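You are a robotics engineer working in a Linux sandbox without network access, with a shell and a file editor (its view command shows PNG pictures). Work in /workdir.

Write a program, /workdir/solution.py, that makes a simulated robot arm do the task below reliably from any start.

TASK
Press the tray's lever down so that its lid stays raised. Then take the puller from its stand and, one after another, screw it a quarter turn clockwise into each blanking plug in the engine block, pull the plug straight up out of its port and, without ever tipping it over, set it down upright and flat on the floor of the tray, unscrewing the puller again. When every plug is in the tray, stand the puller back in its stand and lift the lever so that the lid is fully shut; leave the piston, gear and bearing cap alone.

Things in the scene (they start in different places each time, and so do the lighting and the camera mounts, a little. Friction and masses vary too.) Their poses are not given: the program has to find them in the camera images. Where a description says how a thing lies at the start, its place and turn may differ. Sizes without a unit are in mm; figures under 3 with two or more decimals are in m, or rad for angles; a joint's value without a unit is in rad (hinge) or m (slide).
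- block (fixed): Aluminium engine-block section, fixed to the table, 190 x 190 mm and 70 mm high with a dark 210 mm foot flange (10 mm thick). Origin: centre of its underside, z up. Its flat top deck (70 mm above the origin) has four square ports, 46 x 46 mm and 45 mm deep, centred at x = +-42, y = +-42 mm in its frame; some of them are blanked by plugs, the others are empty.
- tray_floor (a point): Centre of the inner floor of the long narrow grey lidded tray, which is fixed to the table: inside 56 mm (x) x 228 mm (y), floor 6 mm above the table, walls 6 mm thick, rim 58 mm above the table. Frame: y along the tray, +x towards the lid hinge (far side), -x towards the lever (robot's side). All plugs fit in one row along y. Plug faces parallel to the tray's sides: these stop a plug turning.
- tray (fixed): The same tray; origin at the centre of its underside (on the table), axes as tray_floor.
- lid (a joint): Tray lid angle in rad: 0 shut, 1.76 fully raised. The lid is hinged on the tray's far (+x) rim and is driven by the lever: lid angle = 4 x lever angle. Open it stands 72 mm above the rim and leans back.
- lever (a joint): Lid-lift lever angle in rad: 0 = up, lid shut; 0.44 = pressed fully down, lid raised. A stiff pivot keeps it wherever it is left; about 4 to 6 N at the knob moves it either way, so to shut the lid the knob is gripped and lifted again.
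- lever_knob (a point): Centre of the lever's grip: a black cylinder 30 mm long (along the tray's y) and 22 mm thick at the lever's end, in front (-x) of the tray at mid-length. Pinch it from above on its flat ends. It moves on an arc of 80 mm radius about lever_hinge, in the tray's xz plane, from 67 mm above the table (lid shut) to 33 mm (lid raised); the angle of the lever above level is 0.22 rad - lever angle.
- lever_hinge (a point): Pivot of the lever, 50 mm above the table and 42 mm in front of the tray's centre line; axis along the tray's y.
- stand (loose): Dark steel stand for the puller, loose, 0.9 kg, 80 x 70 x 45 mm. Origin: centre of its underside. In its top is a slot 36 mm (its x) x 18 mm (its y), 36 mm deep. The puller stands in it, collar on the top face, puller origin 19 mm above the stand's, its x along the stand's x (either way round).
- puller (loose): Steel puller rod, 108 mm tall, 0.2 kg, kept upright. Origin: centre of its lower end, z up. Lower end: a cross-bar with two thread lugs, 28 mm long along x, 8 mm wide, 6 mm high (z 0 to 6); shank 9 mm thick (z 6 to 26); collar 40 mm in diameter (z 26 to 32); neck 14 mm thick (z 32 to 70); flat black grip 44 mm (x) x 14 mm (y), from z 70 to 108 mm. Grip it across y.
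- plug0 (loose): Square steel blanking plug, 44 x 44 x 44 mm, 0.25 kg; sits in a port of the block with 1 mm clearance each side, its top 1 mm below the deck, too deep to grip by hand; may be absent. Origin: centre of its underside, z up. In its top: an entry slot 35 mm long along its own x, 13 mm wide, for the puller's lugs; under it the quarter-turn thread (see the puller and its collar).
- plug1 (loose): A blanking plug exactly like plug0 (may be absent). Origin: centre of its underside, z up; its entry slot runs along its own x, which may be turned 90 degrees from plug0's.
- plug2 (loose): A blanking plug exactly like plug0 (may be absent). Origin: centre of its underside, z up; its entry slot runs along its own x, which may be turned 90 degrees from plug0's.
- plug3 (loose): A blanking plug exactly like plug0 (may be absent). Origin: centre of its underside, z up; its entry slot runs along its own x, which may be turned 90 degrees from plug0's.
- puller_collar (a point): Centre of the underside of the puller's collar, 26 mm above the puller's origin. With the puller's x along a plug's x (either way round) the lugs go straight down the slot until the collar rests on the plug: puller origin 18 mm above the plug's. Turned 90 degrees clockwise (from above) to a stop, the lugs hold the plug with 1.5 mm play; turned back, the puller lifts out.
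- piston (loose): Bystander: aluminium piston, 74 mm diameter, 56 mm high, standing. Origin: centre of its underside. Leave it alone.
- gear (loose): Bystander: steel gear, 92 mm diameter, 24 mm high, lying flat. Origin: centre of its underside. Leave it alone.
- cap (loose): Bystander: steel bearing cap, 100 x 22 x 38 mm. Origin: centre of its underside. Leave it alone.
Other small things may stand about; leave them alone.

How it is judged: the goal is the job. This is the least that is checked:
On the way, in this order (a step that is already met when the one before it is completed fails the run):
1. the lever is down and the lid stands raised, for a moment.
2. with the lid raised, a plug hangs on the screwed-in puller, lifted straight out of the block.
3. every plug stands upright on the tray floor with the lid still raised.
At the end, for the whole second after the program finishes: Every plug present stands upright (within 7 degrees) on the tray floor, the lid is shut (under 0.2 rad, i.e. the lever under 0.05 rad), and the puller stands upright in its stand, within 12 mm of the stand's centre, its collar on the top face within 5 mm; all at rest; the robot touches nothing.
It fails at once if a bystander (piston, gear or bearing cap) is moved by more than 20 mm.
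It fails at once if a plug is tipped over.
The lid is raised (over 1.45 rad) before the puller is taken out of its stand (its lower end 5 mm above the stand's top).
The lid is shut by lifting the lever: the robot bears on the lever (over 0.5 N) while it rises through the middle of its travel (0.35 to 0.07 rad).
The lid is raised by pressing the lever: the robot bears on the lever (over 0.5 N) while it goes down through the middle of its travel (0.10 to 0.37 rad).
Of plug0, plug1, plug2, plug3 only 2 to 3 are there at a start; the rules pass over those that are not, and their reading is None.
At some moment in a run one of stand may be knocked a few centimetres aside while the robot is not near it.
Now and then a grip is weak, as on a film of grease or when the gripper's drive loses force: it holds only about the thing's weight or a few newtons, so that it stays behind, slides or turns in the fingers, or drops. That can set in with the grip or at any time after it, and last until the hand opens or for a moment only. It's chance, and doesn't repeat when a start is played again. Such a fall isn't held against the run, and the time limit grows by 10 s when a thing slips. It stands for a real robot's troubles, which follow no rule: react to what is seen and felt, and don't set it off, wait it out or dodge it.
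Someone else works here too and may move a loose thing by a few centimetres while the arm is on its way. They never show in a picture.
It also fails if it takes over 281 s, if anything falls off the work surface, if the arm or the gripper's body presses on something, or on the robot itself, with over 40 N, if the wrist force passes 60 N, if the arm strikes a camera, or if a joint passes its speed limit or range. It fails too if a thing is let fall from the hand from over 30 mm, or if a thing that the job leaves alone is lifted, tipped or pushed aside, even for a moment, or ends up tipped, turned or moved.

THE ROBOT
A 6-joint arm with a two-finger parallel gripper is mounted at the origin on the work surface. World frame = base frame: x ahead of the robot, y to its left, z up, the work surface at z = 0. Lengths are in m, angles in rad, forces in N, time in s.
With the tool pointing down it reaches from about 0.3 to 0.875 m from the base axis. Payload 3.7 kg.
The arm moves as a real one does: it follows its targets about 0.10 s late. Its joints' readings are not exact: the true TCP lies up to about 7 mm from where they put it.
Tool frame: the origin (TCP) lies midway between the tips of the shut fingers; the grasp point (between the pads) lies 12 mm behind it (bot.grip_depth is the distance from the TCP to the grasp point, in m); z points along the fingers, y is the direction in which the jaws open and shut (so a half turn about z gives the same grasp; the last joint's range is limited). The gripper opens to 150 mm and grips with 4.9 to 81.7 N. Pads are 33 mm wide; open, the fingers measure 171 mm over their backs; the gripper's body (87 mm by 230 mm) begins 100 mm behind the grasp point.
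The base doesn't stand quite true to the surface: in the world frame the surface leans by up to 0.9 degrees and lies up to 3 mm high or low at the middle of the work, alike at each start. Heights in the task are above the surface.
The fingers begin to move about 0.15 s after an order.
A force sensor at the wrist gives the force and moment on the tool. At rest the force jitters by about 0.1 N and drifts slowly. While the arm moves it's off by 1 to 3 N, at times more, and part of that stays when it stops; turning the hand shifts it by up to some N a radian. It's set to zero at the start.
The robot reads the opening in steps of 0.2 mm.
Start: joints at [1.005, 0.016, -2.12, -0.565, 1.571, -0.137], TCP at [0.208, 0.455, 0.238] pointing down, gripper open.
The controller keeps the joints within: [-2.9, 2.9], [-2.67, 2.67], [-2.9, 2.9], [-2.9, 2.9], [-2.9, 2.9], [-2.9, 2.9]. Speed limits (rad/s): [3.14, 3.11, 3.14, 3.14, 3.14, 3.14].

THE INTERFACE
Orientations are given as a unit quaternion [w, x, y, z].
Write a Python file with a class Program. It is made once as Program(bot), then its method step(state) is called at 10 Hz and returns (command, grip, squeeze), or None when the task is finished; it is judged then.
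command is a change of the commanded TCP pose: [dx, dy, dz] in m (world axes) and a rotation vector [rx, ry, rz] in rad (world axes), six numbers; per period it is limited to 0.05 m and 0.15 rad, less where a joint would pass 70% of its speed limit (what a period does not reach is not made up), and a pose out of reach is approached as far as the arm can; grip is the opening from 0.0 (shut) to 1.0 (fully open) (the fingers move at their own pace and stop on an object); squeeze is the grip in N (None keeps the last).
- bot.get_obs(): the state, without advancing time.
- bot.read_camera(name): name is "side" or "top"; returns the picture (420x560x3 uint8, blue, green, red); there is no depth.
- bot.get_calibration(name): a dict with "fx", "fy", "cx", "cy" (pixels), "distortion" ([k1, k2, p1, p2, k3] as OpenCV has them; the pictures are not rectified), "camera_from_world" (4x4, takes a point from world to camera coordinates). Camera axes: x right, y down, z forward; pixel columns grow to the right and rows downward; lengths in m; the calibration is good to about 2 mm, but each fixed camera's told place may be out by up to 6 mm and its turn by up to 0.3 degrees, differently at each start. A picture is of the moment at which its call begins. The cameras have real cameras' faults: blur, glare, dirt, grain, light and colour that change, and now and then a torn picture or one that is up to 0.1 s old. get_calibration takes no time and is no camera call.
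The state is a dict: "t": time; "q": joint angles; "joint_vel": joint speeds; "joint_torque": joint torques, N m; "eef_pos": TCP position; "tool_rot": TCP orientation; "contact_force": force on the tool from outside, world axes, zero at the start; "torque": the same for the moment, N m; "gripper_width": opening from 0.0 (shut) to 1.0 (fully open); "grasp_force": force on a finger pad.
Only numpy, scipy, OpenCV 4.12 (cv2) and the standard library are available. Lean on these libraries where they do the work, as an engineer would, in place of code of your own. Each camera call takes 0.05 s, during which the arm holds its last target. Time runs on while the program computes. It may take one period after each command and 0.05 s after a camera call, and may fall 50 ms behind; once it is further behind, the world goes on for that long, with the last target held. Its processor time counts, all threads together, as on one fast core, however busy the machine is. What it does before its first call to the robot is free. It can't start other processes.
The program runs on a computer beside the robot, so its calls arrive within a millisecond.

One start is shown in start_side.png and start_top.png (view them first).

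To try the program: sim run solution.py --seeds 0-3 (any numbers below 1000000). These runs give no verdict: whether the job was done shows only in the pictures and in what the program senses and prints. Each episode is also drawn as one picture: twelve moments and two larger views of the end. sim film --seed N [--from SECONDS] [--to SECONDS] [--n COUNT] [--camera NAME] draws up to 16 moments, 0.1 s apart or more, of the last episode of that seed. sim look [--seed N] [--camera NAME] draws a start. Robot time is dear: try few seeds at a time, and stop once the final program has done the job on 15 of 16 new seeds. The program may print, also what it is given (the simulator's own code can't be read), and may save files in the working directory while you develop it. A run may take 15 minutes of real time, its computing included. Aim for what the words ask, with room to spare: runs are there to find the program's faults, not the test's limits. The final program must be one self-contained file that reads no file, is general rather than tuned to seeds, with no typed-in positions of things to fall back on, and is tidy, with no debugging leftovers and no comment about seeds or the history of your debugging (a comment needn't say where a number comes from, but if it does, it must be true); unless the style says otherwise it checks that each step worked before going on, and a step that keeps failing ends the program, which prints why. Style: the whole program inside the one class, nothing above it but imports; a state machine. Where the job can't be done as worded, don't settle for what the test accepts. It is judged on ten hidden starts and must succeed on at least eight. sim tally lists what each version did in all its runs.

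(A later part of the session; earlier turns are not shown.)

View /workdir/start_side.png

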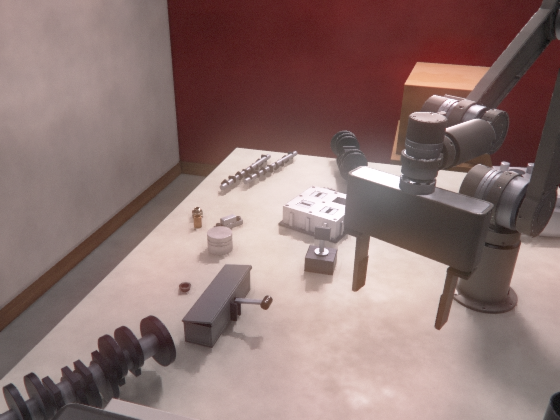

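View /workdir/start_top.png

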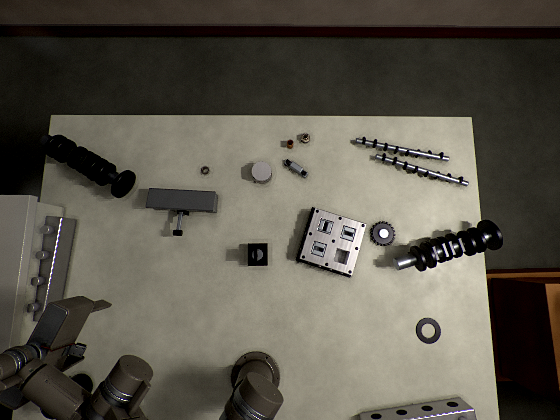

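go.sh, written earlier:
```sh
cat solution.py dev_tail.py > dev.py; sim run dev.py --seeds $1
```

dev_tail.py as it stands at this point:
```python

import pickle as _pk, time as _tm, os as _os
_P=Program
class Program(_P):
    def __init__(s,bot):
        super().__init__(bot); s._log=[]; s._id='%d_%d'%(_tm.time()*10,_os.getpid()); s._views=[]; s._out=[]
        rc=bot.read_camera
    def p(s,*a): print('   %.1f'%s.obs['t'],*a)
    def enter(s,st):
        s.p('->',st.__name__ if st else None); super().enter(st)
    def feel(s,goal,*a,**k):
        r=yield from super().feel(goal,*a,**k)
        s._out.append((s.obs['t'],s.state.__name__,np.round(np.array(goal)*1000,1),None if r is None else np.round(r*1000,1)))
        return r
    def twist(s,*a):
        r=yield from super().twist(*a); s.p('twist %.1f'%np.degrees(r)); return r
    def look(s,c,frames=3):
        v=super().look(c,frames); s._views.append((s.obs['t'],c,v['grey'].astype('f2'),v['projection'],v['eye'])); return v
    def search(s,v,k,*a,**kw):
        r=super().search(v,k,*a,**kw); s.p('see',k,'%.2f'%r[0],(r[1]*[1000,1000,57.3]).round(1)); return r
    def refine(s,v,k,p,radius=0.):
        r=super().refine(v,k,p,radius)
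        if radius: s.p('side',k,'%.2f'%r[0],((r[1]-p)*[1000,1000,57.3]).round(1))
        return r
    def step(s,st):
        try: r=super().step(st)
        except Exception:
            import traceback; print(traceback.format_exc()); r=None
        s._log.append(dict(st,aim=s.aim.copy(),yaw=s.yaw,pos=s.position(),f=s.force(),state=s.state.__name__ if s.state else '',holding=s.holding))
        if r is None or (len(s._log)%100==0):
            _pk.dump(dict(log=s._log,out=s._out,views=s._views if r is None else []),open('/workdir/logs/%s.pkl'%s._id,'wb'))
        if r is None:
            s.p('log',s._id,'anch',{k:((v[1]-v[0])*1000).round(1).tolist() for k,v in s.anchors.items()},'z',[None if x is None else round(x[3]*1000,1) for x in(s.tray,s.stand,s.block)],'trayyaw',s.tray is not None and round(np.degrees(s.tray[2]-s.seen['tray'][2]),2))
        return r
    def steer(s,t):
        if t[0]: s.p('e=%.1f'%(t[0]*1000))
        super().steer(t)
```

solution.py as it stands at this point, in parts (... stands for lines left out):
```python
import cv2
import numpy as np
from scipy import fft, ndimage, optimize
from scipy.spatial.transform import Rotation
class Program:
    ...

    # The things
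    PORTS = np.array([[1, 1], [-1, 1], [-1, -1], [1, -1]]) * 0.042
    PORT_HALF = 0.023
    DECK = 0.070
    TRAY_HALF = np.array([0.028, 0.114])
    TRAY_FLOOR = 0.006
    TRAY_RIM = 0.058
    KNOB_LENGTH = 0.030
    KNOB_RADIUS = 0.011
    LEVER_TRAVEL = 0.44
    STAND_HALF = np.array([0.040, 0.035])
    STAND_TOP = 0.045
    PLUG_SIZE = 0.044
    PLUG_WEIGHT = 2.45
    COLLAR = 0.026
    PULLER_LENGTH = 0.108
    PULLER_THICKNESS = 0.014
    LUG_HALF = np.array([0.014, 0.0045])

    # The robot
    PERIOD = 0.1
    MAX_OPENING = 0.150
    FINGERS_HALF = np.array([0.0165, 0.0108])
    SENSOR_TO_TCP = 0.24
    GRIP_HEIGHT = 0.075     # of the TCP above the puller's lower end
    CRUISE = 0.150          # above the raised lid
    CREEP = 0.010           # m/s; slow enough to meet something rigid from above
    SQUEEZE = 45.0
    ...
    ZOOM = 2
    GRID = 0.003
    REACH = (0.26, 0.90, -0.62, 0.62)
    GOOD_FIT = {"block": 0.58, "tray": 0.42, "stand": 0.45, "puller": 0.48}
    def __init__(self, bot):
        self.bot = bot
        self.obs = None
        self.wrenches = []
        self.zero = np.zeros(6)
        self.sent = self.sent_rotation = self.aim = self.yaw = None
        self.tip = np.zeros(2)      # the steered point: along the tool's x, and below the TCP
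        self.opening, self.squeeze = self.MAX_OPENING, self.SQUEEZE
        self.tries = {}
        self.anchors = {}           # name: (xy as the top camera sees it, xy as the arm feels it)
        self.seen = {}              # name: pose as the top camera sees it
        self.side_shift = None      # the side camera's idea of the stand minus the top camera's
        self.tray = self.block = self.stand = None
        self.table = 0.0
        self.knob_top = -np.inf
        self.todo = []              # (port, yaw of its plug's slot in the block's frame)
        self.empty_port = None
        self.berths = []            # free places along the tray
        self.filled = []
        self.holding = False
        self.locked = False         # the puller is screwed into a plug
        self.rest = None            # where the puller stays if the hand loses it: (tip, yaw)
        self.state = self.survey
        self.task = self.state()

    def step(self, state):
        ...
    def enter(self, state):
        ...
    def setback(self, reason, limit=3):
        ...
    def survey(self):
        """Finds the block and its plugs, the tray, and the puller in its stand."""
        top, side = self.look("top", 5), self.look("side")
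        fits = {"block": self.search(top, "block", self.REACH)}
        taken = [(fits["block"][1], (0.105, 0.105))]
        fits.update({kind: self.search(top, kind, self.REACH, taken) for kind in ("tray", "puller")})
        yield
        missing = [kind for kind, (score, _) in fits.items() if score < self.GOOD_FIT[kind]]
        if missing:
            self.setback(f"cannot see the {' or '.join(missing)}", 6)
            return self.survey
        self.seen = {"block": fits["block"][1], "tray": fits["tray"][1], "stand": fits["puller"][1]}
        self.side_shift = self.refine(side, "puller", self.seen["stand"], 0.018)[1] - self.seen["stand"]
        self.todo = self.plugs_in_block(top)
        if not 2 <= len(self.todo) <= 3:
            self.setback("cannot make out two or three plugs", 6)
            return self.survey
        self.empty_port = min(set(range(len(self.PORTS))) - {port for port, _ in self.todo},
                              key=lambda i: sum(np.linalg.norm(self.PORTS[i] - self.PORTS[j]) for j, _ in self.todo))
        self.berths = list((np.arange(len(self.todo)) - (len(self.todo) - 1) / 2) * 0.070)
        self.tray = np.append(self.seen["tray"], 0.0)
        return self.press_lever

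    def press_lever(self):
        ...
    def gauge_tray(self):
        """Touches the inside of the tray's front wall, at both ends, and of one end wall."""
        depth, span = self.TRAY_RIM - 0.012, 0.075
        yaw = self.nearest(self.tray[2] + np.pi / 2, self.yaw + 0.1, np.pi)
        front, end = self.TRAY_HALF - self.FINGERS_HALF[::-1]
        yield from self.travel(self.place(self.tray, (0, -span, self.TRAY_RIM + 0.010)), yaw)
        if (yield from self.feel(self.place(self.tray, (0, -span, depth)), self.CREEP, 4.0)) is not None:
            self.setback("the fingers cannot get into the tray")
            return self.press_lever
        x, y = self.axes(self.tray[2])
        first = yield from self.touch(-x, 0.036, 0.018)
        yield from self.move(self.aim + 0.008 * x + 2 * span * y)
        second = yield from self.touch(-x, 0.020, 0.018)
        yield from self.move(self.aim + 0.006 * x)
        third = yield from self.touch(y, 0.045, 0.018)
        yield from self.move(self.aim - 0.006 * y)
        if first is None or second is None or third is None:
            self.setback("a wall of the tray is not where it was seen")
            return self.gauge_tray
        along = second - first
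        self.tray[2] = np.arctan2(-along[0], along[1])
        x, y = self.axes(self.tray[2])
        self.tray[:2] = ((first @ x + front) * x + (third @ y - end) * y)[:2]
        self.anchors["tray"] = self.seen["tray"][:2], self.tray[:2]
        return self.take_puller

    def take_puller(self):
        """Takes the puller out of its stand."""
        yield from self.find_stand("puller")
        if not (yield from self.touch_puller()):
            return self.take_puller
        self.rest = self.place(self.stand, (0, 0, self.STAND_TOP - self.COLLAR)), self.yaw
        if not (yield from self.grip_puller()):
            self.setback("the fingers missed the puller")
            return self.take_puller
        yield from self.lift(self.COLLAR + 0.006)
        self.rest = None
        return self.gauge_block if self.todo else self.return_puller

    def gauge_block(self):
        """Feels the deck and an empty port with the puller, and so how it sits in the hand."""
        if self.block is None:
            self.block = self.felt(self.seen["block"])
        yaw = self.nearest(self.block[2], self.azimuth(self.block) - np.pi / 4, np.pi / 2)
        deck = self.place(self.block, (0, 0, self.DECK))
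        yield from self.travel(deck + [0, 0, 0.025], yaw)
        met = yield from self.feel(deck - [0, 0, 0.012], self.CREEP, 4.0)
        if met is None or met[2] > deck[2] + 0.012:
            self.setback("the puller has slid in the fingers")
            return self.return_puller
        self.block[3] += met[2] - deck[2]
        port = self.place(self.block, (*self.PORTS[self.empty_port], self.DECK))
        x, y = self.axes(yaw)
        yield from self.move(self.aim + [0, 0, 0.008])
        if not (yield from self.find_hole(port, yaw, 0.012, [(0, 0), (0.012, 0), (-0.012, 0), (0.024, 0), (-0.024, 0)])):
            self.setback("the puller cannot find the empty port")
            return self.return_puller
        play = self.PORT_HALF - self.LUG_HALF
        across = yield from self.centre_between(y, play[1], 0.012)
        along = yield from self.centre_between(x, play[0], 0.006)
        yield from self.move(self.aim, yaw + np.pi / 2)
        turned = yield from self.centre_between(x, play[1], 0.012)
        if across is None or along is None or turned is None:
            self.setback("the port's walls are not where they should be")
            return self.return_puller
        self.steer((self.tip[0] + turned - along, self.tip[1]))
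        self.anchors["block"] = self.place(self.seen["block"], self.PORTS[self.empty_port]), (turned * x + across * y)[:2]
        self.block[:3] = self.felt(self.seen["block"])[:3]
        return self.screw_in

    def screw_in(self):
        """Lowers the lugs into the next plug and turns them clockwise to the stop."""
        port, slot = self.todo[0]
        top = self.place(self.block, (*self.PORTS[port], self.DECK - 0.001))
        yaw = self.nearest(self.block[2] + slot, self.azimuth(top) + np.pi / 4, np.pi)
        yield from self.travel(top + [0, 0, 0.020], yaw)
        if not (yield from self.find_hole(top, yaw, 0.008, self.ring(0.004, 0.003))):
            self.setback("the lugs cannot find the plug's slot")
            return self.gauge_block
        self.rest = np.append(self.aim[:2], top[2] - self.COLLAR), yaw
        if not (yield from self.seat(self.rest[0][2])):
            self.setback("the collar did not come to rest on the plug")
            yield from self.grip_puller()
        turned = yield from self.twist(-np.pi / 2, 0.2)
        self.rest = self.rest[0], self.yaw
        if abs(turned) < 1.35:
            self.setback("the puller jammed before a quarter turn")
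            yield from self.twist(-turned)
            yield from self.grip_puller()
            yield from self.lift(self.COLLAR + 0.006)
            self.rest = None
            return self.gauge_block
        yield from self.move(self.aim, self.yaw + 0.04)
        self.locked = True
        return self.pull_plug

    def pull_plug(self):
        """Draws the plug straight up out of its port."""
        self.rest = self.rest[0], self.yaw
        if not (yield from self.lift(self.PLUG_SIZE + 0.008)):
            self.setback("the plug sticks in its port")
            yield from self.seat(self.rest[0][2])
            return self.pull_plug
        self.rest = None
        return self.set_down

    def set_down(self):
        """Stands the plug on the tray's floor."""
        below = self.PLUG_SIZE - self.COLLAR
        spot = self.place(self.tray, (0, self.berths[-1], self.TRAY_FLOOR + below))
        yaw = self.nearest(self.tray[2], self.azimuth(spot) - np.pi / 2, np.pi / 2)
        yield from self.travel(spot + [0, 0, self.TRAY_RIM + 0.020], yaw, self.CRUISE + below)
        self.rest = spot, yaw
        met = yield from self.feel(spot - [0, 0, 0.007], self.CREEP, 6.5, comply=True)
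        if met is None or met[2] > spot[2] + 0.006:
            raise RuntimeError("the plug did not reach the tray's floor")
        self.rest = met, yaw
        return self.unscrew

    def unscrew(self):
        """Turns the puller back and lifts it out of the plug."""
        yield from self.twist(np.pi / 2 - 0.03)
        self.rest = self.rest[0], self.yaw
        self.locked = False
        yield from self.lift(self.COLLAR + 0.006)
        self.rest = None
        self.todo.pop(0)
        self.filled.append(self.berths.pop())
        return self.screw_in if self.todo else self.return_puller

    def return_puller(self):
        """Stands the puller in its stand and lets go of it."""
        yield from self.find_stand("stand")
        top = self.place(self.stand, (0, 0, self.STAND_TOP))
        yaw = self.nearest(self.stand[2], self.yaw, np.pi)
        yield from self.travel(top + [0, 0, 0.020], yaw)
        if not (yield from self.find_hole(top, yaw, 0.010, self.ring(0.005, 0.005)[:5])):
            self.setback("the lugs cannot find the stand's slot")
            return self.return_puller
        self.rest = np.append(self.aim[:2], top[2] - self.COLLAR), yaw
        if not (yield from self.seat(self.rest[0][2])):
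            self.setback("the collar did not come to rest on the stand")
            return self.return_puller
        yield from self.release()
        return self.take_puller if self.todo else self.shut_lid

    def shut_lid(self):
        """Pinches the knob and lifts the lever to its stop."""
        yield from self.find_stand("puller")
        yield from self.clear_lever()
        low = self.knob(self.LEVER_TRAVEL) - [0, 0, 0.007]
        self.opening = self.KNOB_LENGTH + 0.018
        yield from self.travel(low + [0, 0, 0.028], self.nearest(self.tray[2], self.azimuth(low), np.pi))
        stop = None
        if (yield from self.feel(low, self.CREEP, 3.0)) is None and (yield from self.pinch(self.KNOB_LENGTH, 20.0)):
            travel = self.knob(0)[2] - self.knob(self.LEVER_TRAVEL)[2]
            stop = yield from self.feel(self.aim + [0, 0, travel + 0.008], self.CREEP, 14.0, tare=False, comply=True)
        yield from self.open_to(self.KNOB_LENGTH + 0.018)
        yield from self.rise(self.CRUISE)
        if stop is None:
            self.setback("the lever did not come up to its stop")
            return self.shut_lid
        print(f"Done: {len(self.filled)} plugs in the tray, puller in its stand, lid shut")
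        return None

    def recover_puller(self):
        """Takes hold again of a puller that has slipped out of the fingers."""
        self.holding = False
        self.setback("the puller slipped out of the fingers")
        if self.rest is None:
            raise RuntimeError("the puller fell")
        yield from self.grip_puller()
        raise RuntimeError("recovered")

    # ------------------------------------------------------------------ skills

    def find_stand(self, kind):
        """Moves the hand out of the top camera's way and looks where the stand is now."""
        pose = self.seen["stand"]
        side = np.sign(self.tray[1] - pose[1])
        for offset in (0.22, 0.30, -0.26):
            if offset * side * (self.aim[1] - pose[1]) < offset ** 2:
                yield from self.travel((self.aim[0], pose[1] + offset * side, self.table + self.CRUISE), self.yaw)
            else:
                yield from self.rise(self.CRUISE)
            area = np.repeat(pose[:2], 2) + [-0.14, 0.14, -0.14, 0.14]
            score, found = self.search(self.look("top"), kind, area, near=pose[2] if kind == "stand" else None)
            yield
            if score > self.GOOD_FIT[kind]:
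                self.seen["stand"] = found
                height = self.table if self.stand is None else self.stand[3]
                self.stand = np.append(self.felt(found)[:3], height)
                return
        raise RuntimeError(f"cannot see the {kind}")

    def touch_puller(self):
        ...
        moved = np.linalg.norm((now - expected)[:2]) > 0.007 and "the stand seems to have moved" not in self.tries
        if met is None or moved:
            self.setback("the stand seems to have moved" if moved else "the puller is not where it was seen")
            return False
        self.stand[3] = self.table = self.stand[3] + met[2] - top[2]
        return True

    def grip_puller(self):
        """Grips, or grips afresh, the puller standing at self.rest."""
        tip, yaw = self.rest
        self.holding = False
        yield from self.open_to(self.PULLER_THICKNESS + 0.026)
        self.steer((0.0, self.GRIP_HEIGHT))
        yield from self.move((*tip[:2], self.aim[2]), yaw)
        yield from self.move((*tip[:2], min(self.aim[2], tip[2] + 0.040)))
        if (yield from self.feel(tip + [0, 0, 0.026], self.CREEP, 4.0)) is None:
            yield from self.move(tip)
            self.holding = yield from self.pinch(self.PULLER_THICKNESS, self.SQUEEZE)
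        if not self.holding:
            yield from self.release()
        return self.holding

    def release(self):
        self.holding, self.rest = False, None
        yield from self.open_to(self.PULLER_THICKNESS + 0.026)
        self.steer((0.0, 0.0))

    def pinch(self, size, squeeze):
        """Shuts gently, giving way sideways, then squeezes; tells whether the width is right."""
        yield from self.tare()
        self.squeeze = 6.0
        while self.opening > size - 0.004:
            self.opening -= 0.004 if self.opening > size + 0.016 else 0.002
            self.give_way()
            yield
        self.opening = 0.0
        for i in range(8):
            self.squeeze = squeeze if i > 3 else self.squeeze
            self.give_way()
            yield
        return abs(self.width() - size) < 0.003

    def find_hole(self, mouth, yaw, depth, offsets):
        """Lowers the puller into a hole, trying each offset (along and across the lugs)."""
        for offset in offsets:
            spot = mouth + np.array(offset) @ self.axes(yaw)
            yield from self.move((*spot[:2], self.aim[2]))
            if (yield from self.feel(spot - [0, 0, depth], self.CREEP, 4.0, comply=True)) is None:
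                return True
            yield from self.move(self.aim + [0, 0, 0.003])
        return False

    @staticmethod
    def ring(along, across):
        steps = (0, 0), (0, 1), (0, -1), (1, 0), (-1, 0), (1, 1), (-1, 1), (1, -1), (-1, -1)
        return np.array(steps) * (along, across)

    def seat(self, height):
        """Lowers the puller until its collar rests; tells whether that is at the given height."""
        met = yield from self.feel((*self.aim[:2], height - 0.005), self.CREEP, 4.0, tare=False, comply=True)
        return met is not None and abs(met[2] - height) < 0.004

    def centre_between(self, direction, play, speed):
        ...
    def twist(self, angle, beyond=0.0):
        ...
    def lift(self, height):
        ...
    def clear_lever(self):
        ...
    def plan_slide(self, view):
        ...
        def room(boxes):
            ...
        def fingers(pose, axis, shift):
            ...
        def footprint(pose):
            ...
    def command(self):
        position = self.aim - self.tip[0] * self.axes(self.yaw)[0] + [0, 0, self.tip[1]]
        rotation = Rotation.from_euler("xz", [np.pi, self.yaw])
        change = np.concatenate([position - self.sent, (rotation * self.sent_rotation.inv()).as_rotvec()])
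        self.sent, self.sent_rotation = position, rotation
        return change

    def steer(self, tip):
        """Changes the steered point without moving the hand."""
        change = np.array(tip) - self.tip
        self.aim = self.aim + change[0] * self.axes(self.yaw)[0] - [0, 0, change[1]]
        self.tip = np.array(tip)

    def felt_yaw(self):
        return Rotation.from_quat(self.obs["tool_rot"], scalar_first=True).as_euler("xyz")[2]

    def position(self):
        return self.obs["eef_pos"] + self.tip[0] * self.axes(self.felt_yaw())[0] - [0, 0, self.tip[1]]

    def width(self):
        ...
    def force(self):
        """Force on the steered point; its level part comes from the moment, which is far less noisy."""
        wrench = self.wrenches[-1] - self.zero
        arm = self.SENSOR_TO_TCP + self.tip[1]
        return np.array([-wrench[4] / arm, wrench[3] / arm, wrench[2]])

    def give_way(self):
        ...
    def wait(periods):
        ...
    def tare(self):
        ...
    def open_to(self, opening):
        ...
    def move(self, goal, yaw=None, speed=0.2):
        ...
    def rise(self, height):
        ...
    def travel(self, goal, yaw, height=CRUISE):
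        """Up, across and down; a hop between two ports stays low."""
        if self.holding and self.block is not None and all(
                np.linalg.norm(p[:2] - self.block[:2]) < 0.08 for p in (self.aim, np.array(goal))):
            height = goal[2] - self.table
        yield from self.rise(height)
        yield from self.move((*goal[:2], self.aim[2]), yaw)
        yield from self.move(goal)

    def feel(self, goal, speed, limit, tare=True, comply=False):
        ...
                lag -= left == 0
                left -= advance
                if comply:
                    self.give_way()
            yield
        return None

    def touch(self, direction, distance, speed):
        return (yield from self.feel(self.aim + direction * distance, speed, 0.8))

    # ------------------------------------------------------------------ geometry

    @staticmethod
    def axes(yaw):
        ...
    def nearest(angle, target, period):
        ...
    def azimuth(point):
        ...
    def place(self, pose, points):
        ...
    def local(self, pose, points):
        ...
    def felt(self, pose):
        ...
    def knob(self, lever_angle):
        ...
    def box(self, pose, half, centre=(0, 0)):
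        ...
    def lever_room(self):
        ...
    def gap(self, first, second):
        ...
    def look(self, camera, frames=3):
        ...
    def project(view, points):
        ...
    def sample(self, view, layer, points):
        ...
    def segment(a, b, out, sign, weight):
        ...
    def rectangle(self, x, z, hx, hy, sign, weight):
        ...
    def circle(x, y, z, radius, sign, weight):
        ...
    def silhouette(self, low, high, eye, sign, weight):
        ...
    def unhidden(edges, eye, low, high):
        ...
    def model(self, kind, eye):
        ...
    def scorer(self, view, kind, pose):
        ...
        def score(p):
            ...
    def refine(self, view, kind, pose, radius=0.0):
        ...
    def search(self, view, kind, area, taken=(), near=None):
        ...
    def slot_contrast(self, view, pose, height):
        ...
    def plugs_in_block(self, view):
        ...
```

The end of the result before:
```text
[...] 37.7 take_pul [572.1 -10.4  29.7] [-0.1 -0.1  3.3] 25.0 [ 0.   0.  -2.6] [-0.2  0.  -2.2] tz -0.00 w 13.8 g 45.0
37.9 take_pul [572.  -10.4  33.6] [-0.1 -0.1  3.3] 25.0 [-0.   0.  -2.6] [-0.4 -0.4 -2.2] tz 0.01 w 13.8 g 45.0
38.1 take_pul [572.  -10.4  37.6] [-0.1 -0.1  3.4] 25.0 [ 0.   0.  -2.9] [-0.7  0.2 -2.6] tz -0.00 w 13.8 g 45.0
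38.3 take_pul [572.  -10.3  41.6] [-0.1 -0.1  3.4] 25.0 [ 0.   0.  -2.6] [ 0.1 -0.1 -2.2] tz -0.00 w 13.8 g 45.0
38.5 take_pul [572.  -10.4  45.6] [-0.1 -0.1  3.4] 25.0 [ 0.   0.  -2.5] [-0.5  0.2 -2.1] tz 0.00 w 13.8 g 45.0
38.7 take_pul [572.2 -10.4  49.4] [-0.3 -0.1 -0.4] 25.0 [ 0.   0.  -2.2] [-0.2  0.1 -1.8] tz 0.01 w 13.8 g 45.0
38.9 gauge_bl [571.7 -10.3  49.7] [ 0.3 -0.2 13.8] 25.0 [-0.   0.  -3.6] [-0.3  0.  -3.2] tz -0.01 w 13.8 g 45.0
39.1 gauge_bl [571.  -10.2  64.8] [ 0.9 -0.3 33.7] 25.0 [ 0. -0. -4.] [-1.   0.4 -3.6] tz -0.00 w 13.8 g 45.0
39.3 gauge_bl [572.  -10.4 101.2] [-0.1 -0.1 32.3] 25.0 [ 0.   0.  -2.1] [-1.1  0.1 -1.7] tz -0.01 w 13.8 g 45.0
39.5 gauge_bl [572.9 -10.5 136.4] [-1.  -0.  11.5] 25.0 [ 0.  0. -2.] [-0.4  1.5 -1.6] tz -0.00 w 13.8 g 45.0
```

```bash
cd /workdir; python3 - <<'E'
s=open('solution.py').read()
a=s.index("    def take_puller(self):");b=s.index("    def shut_lid(self):")
s=s[:a]+'''    def gauge_block(self):
        """Touches the deck, and the four walls of an empty port."""
        self.block = self.felt(self.seen["block"])
        yaw = self.nearest(self.block[2], self.azimuth(self.block), np.pi / 2)
        deck = self.place(self.block, (0, 0, self.DECK))
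        yield from self.travel(deck + [0, 0, 0.018], yaw)
        met = yield from self.feel(deck - [0, 0, 0.014], self.CREEP, 3.0)
        if met is None:
            self.setback("the deck is not where it was seen")
            return self.gauge_block
        self.block[3] += met[2] - deck[2]
        yield from self.move(self.aim + [0, 0, 0.005])
        port = self.place(self.block, (*self.PORTS[self.empty_port], self.DECK))
        if not (yield from self.find_hole(port, yaw, 0.010, self.ring(0.008, 0.012))):
            self.setback("the fingers cannot find the empty port")
            return self.gauge_block
        centre = np.zeros(3)
        for direction, half in zip(self.axes(yaw), self.FINGERS_HALF):
            middle = yield from self.centre_between(direction, self.PORT_HALF - half)
            if middle is None:
                self.setback("the port's walls are not where they should be")
                return self.gauge_block
            centre += middle * direction
        self.anchors["block"] = self.place(self.seen["block"], self.PORTS[self.empty_port]), centre[:2]
        self.block[:3] = self.felt(self.seen["block"])[:3]
        self.table = (self.tray[3] + self.block[3]) / 2
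        return self.take_puller

    def take_puller(self):
        """Takes the puller out of its stand."""
        yield from self.find_stand("puller")
        if not (yield from self.touch_puller()):
            return self.take_puller
        self.rest = self.place(self.stand, (0, 0, self.STAND_TOP - self.COLLAR))
        self.resume = self.take_puller
        if not (yield from self.grip_puller()):
            self.setback("the fingers missed the puller")
            return self.take_puller
        yield from self.lift(self.COLLAR + 0.006)
        return self.enter_plug

    def enter_plug(self):
        """Lowers the lugs down the next plug's slot until the collar rests on it."""
        port, slot = self.todo[0]
        top = self.place(self.block, (*self.PORTS[port], self.DECK - 0.001))
        yaw = self.nearest(self.block[2] + slot, self.azimuth(top) + np.pi / 4, np.pi)
        yield from self.travel(top + [0, 0, 0.028], yaw)
        self.resume = self.screw_in
        if not (yield from self.insert(top, yaw, self.ring(0.004, 0.003))):
            self.setback("the lugs cannot find the plug's slot")
            return self.straighten_puller
        if self.slid:
            yield from self.regrip()
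        return self.screw_in

    def screw_in(self):
        """Turns the puller a quarter turn clockwise."""
        start = self.yaw
        if (yield from self.twist(-np.pi / 2)):
            return self.pull_plug
        self.setback("the puller jammed before a quarter turn")
        yield from self.twist(start - self.yaw)
        yield from self.regrip()
        return self.screw_in

    def pull_plug(self):
        """Draws the plug straight up out of its port."""
        self.resume = self.pull_plug
        if (yield from self.lift(self.PLUG_SIZE + 0.004)):
            yield from self.weigh()
            return self.set_down
        self.setback("the plug sticks in its port")
        yield from self.feel((*self.aim[:2], self.rest[2] - 0.003), self.CREEP, 8.0, tare=False, comply=True)
        yield from self.regrip()
        return self.pull_plug

    def set_down(self):
        """Stands the plug on the tray's floor."""
        below = self.PLUG_SIZE - self.COLLAR
        spot = self.place(self.tray, (0, self.BERTHS[self.stowed], self.TRAY_FLOOR + below))
        yaw = self.nearest(self.tray[2], self.azimuth(spot) - np.pi / 2, np.pi / 2)
        yield from self.travel(spot + [0, 0, self.TRAY_RIM + 0.010], yaw, self.CRUISE + below)
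        self.rest, self.resume = spot, self.unscrew
        met = yield from self.feel(spot - [0, 0, 0.007], self.CREEP, 5.5, comply=True)
        if met is None:
            self.setback("no plug hangs on the puller")
            return self.enter_plug
        if met[2] > spot[2] + 0.035:
            self.setback("the plug caught on the tray's rim")
            return self.set_down
        self.rest = np.append(self.aim[:2], spot[2])
        if abs(met[2] - spot[2]) > 0.004:
            yield from self.regrip()
        return self.unscrew

    def unscrew(self):
        """Turns the puller back a quarter turn."""
        goal = self.yaw + np.pi / 2
        while not (yield from self.twist(goal - self.yaw)):
            self.setback("the puller will not turn back")
            yield from self.regrip()
        self.todo.pop(0)
        self.stowed += 1
        return self.leave_plug

    def leave_plug(self):
        """Lifts the puller out of the plug in the tray."""
        self.resume = self.leave_plug
        yield from self.lift(self.COLLAR + 0.006)
        yield from self.weigh()
        return self.enter_plug if self.todo else self.return_puller

    def return_puller(self):
        """Stands the puller in its stand and lets go of it."""
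        view = yield from self.find_stand("stand")
        self.todo = self.plugs_in_block(view)
        if self.todo and self.stowed < len(self.BERTHS):
            self.setback("a plug is still in the block")
            return self.enter_plug
        top = self.place(self.stand, (0, 0, self.STAND_TOP))
        yaw = self.nearest(self.stand[2], self.azimuth(top), np.pi)
        yield from self.travel(top + [0, 0, 0.028], yaw)
        self.resume = self.shut_lid
        if not (yield from self.insert(top, yaw, self.ring(0.005, 0.005)[:5])):
            before = self.seen["stand"]
            self.setback("the lugs cannot find the stand's slot")
            yield from self.find_stand("stand")
            moved = np.linalg.norm((self.seen["stand"] - before)[:2]) > 0.004
            return self.return_puller if moved else self.straighten_puller
        yield from self.release()
        return self.shut_lid

'''+s[b:]
a=s.index("    def recover_puller(self):");b=s.index("    # ------------------------------------------------------------------ skills")
s=s[:a]+'''    def straighten_puller(self):
        """Rights a puller that has turned in the fingers against a port's walls, and feels its length."""
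        port = self.place(self.block, (*self.PORTS[self.empty_port], self.DECK))
        yaw = self.nearest(self.block[2], self.yaw, np.pi / 2)
        deck = self.place(self.block, (0, 0, self.DECK))
        yield from self.travel(deck + [0, 0, 0.035], yaw)
        met = yield from self.feel(deck - [0, 0, 0.025], self.CREEP, 3.0)
        if met is None:
            raise RuntimeError("the puller does not reach the deck")
        self.steer(self.reach + met[2] - deck[2])
        yield from self.move(self.aim + [0, 0, 0.008])
        if not (yield from self.find_hole(port, yaw, 0.012, [(x, 0) for x in (0, 0.014, -0.014, 0.028, -0.028)])):
            raise RuntimeError("the puller is too far askew in the fingers")
        play = (self.PORT_HALF - self.LUG_HALF_LENGTH) * self.axes(yaw)[0]
        for side in (1, -1):
            yield from self.feel(port + side * play - [0, 0, 0.012], self.CREEP, 20.0, tare=False)
        yield from self.move(port - [0, 0, 0.012])
        return self.enter_plug if self.todo else self.return_puller

    def recover_puller(self):
        """Takes hold again of a puller that has slipped out of the fingers."""
        self.holding = False
        self.setback("the puller slipped out of the fingers")
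        self.steer(0.0)
        if self.resume in (self.take_puller, self.shut_lid):
            return self.resume
        top = self.rest + [0, 0, self.PULLER_LENGTH]
        if np.linalg.norm((self.aim - top)[:2]) > 0.01:
            raise RuntimeError("the puller fell")
        yield from self.move(top + [0, 0, 0.008], speed=0.05)
        met = yield from self.feel(top - [0, 0, 0.006], self.CREEP * 0.7, 3.0)
        if met is None:
            raise RuntimeError("the puller fell")
        yield from self.move(self.aim + [0, 0, 0.004])
        yield from self.regrip()
        return self.resume

'''+s[b:]
a=s.index("    def grip_puller(self):");b=s.index("    def pinch(")
s=s[:a]+'''    def grip_puller(self):
        """Grips the puller whose lower end is at self.rest; tells whether it is in the hand."""
        self.holding = self.slid = False
        yield from self.open_to(self.PULLER_THICKNESS + 0.024)
        self.steer(self.GRIP_HEIGHT)
        yield from self.move((*self.rest[:2], self.aim[2]))
        past_top = self.rest + [0, 0, self.PULLER_LENGTH - self.GRIP_HEIGHT - 0.005]
        if self.aim[2] <= past_top[2] or (yield from self.feel(past_top, self.CREEP, 3.0)) is None:
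            yield from self.move(self.rest)
            self.holding = yield from self.pinch(self.PULLER_THICKNESS, self.SQUEEZE)
        if not self.holding:
            yield from self.release()
        return self.holding

    def regrip(self):
        """Lets the puller settle on its collar and grips it afresh."""
        while not (yield from self.grip_puller()):
            self.setback("the fingers missed the puller")

    def release(self):
        self.holding = False
        yield from self.open_to(self.PULLER_THICKNESS + 0.024)
        self.steer(0.0)

    def weigh(self):
        yield from self.wait(4)
        return -(np.mean(self.wrenches, axis=0) - self.zero)[2]

'''+s[b:]
a=s.index("    def seat(self, height):");b=s.index("    def lift(")
s=s[:a]+'''    def insert(self, mouth, yaw, offsets):
        """Lowers the puller into a slot until its collar rests; tells whether it got there."""
        if not (yield from self.find_hole(mouth, yaw, 0.008, offsets)):
            return False
        self.rest = np.append(self.aim[:2], mouth[2] - self.COLLAR)
        met = yield from self.feel(self.rest - [0, 0, 0.012], self.CREEP, 3.0, tare=False, comply=True)
        if met is None or met[2] > self.rest[2] + 0.012:
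            return False
        self.rest[:2] = self.aim[:2]
        self.slid = abs(met[2] - self.rest[2]) > 0.003 or self.reach != self.GRIP_HEIGHT
        return True

    def centre_between(self, direction, play):
        """Touches two opposite walls; returns the middle's coordinate along direction."""
        first = yield from self.touch(direction, 2 * play + 0.003)
        if first is None:
            return None
        yield from self.move(self.aim - direction * (2 * play - 0.005))
        second = yield from self.touch(-direction, 0.009)
        if second is None:
            return None
        middle = (first + second) @ direction / 2
        yield from self.move(self.aim + direction * (middle - self.aim @ direction))
        return middle if abs((first - second) @ direction - 2 * play) < 0.003 else None

    def twist(self, angle):
        """Turns the puller about its axis; tells whether it turned freely."""
        before = self.wrenches[-1][5]
        steps = int(abs(angle) / 0.07) + 1
        for _ in range(steps):
            if -np.sign(angle) * (self.wrenches[-1][5] - before) > 0.4:
                self.yaw -= 2 * angle / steps
                yield from self.wait(3)
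                return False
            self.yaw += angle / steps
            self.give_way()
            yield
        yield from self.wait(2)
        return True

'''+s[b:]
R=[("        return self.take_puller\n\n    def gauge_block","        return self.gauge_block\n\n    def gauge_block"),
("    LUG_HALF = np.array([0.014, 0.0045])","    LUG_HALF_LENGTH = 0.014"),
("    TRAY_RIM = 0.058\n","    TRAY_RIM = 0.058\n    BERTHS = (0.070, 0.0, -0.070)   # the plugs' places along the tray\n"),
("        self.tip = np.zeros(2)      # the steered point: along the tool's x, and below the TCP","        self.reach = 0.0            # how far below the TCP the steered point lies"),
("""        self.berths = []            # free places along the tray
        self.filled = []
        self.holding = False
        self.locked = False         # the puller is screwed into a plug
        self.rest = None            # where the puller stays if the hand loses it: (tip, yaw)
""","""        self.stowed = 0
        self.holding = self.slid = False
        self.rest = None            # the puller's lower end where it last stood, or is about to
        self.resume = None          # the state to go on with after gripping it there afresh
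"""),
("        self.berths = list((np.arange(len(self.todo)) - (len(self.todo) - 1) / 2) * 0.070)\n",""),
("len(self.filled)","self.stowed"),
("self.touch(-x, 0.036, 0.018)","self.touch(-x, 0.036)"),("self.touch(-x, 0.020, 0.018)","self.touch(-x, 0.020)"),("self.touch(y, 0.045, 0.018)","self.touch(y, 0.045)"),
("def touch(self, direction, distance, speed):\n        return (yield from self.feel(self.aim + direction * distance, speed, 0.8))","def touch(self, direction, distance):\n        return (yield from self.feel(self.aim + direction * distance, 0.016, 1.2))"),
("self.aim - self.tip[0] * self.axes(self.yaw)[0] + [0, 0, self.tip[1]]","self.aim + [0, 0, self.reach]"),
("""        change = np.array(tip) - self.tip
        self.aim = self.aim + change[0] * self.axes(self.yaw)[0] - [0, 0, change[1]]
        self.tip = np.array(tip)

    def felt_yaw(self):
        return Rotation.from_quat(self.obs["tool_rot"], scalar_first=True).as_euler("xyz")[2]
""","""        self.aim, self.reach = self.aim - [0, 0, reach - self.reach], reach
"""),("def steer(self, tip)","def steer(self, reach)"),
('self.obs["eef_pos"] + self.tip[0] * self.axes(self.felt_yaw())[0] - [0, 0, self.tip[1]]','self.obs["eef_pos"] - [0, 0, self.reach]'),
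("self.SENSOR_TO_TCP + self.tip[1]","self.SENSOR_TO_TCP + self.reach"),
("            score, found = self.search(self.look(\"top\"), kind,","            view = self.look(\"top\")\n            score, found = self.search(view, kind,"),
("                self.stand = np.append(self.felt(found)[:3], height)\n                return\n","                self.stand = np.append(self.felt(found)[:3], height)\n                return view\n"),
("self.feel(spot - [0, 0, depth], self.CREEP, 4.0, comply=True)","self.feel(spot - [0, 0, depth], self.CREEP, 3.0, comply=True)"),
("""        if self.holding and self.block is not None and all(
                np.linalg.norm(p[:2] - self.block[:2]) < 0.08 for p in (self.aim, np.array(goal))):
            height = goal[2] - self.table
""",""),("Up, across and down; a hop between two ports stays low.","Up, across and down."),
]
for x,y in R:
    assert x in s,x
    s=s.replace(x,y)
open('solution.py','w').write(s)
s=open('dev_tail.py').read()
s=s[:s.index("    def steer")]
s=s.replace("""        r=yield from super().twist(*a); s.p('twist %.1f'%np.degrees(r)); return r""","""        r=yield from super().twist(*a); return r
    def weigh(s):
        r=yield from super().weigh(); s.p('weigh %.2f'%r); return r
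    def centre_between(s,*a):
        r=yield from super().centre_between(*a); return r
    def insert(s,m,*a):
        r=yield from super().insert(m,*a); s.p('insert',r,((s.aim-m)*1000).round(1)); return r""")
s=s.replace("s.p('->',st.__name__ if st else None); super().enter(st)","s._st=getattr(s,'_st','')+' %s@%.0f'%(st.__name__ if st else None,s.obs['t']); super().enter(st)")
s=s.replace("            s.p('log'","            print(s._st)\n            s.p('log'").replace("round(x[3]*1000,1)","round(float(x[3])*1000,1)")
s=s.replace("(r[1]*[1000,1000,57.3]).round(1))","(r[1]*[1000,1000,57.3]).round(1).tolist())")
open('dev_tail.py','w').write(s)
E
time sh go.sh 2-5
```

```text
seed 2: ran (192.36 s, 1.26 s of it while the program computed)
  peaks (forces smoothed over 0.04 s; joint_speed as a share of its limit): {'wrist_N': 28.68, 'joint_speed': 0.53}; upsets: ['stand knocked at 47.3 s']
  printed:
       0.0 see block 0.76 [577.4, -342.5, -26.4]
       0.0 see tray 0.71 [527.4, 198.7, 10.3]
       0.0 see puller 0.65 [566.8, -5.5, -14.4]
       1.1 side puller 0.54 [0.2 9.5 1.1]
       47.8 see puller 0.67 [583.6, -16.4, -14.6]
       53.6 side puller 0.48 [-0.2  0.   1.3]
       71.2 insert True [  0.    0.1 -25.6]
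       77.1 weigh 2.80
       94.6 weigh -2.22
       106.2 insert True [  0.    0.  -25.8]
       112.1 weigh 2.57
       129.5 weigh -2.19
       140.8 insert True [  0.2   0.6 -25.5]
       146.7 weigh 2.68
       164.0 weigh -2.24
       165.9 see stand 0.81 [582.9, -15.5, -15.1]
       174.9 insert True [  0.    0.  -25.4]
       177.5 see puller 0.69 [582.5, -16.6, -13.9]
    Done: 3 plugs in the tray, puller in its stand, lid shut
     press_lever@1 gauge_tray@11 gauge_block@26 take_puller@44 enter_plug@61 screw_in@71 pull_plug@74 set_down@77 unscrew@90 leave_plug@92 enter_plug@95 screw_in@106 pull_plug@109 set_down@112 unscrew@124 leave_plug@127 enter_plug@130 screw_in@141 pull_plug@143 set_down@147 unscrew@159 leave_plug@161 return_puller@164 shut_lid@175 None@191
       191.1 log 17992203082_15262 anch {'tray': [-11.0, -2.9], 'block': [-9.5, 5.1]} z [-3.3, -2.1, -1.8] trayyaw -0.14
seed 3: ran (193.59 s, 1.09 s of it while the program computed)
  peaks (forces smoothed over 0.04 s; joint_speed as a share of its limit): {'wrist_N': 31.31, 'joint_speed': 0.47}; upsets: ['stand knocked at 39.0 s']
  printed:
       0.0 see block 0.80 [551.3, -281.9, 2.8]
       0.0 see tray 0.68 [494.7, 363.9, 0.9]
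       0.0 see puller 0.69 [452.3, 69.6, -5.7]
       1.0 side puller 0.65 [ 1.3 -6.6  0.1]
       48.2 see puller 0.64 [438.2, 69.1, -5.4]
       54.1 side puller 0.63 [ 0.4 -1.  -0.2]
       71.7 insert True [  0.    0.  -25.7]
       77.6 weigh 2.56
       95.6 weigh -2.46
       107.4 insert True [  0.   0. -26.]
       113.3 weigh 2.58
       130.9 weigh -1.99
       142.8 insert True [  0.   0. -26.]
       148.7 weigh 2.71
       166.4 weigh -2.21
       167.4 see stand 0.73 [438.6, 69.0, -6.1]
       176.4 insert True [  0.    0.  -25.7]
       179.0 see puller 0.65 [437.3, 69.8, -4.9]
    Done: 3 plugs in the tray, puller in its stand, lid shut
     press_lever@1 gauge_tray@11 gauge_block@25 take_puller@44 enter_plug@62 screw_in@72 pull_plug@74 set_down@78 unscrew@90 leave_plug@93 enter_plug@96 screw_in@107 pull_plug@110 set_down@113 unscrew@126 leave_plug@128 enter_plug@131 screw_in@143 pull_plug@145 set_down@149 unscrew@161 leave_plug@164 return_puller@166 shut_lid@177 None@192
       192.3 log 17992203082_15266 anch {'tray': [-5.1, 2.0], 'block': [-4.1, 9.1]} z [-4.5, -2.7, -1.9] trayyaw -0.06
seed 4: ran (232.82 s, 2.33 s of it while the program computed)
  peaks (forces smoothed over 0.04 s; joint_speed as a share of its limit): {'wrist_N': 32.12, 'joint_speed': 0.56}
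  printed:
       0.0 see block 0.81 [481.0, -164.4, -7.3]
       0.0 see tray 0.51 [651.4, 133.1, -0.7]
       0.0 see puller 0.60 [488.1, 115.1, -19.2]
       1.1 side puller 0.60 [0.2 8.  2.5]
    1 s: the stand is in the lever's way; trying again
       1.1 see puller 0.60 [488.0, 115.0, -19.2]
       9.2 side puller 0.59 [0.1 0.1 0. ]
       26.2 see puller 0.61 [427.1, 115.3, -19.6]
       70.8 see puller 0.61 [427.3, 115.6, -19.6]
       76.7 side puller 0.58 [ 1.3 -0.5 -0.5]
    84 s: the puller slipped out of the fingers; trying again
       86.1 see puller 0.58 [429.5, 120.8, -18.5]
       91.9 side puller 0.56 [-0.6 -4.3 -1.9]
       109.4 insert True [  0.   0. -27.]
       115.3 weigh 2.50
       131.9 weigh -2.40
       142.5 insert True [  0.1   0.7 -27.4]
       148.4 weigh 2.84
       164.8 weigh -2.24
       180.9 insert True [  0.5   4.  -27.1]
       186.8 weigh 2.70
       203.2 weigh -2.03
       205.8 see stand 0.75 [426.9, 115.9, -19.4]
       215.3 insert True [  0.   0. -27.]
       217.9 see puller 0.62 [427.8, 117.6, -19.5]
    Done: 3 plugs in the tray, puller in its stand, lid shut
     press_lever@1 gauge_tray@36 gauge_block@50 take_puller@67 recover_puller@84 take_puller@84 enter_plug@99 screw_in@109 pull_plug@112 set_down@115 unscrew@127 leave_plug@129 enter_plug@132 screw_in@142 pull_plug@145 set_down@148 unscrew@160 leave_plug@162 enter_plug@165 screw_in@181 pull_plug@183 set_down@187 unscrew@198 leave_plug@201 return_puller@203 shut_lid@216 None@232
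       231.5 log 17992203082_15264 anch {'tray': [0.5, 3.4], 'block': [1.2, 3.2]} z [-3.4, -2.8, -2.0] trayyaw 2.13
seed 5: ran (154.24 s, 1.34 s of it while the program computed)
  peaks (forces smoothed over 0.04 s; joint_speed as a share of its limit): {'wrist_N': 39.02, 'joint_speed': 0.5}; upsets: ['stand knocked at 22.8 s']
  printed:
       0.0 see block 0.81 [510.3, -179.1, -12.3]
       0.0 see tray 0.64 [567.4, 207.4, -2.7]
       0.0 see puller 0.70 [621.2, 8.9, 26.1]
       1.2 side puller 0.55 [-1.   2.  -1.1]
       46.4 see puller 0.70 [645.2, 2.3, 26.9]
       52.2 side puller 0.46 [ 1.4 -0.9 -0.4]
       69.5 insert True [  0.    0.  -25.6]
       75.4 weigh 2.85
       92.5 weigh -1.81
       103.4 insert True [  0.    0.  -25.3]
       109.3 weigh 2.96
       126.1 weigh -2.23
       127.7 see stand 0.79 [644.8, 2.0, 27.4]
       136.8 insert True [  0.    0.  -25.4]
       139.4 see puller 0.72 [645.0, 1.5, 26.7]
    Done: 2 plugs in the tray, puller in its stand, lid shut
     press_lever@1 gauge_tray@11 gauge_block@25 take_puller@43 enter_plug@60 screw_in@69 pull_plug@72 set_down@75 unscrew@87 leave_plug@90 enter_plug@92 screw_in@103 pull_plug@106 set_down@109 unscrew@121 leave_plug@123 return_puller@126 shut_lid@137 None@153
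       152.9 log 17992203082_15268 anch {'tray': [-6.0, -1.8], 'block': [-2.8, 3.6]} z [-3.7, -1.8, -2.0] trayyaw -1.34
seed 2 drawn, picture: /workdir/pics/film_32_2.png
seed 3 drawn, picture: /workdir/pics/film_32_3.png
seed 4 drawn, picture: /workdir/pics/film_32_4.png
seed 5 drawn, picture: /workdir/pics/film_32_5.png
4 run

real	6m55.491s
user	0m0.072s
sys	0m0.048s
```

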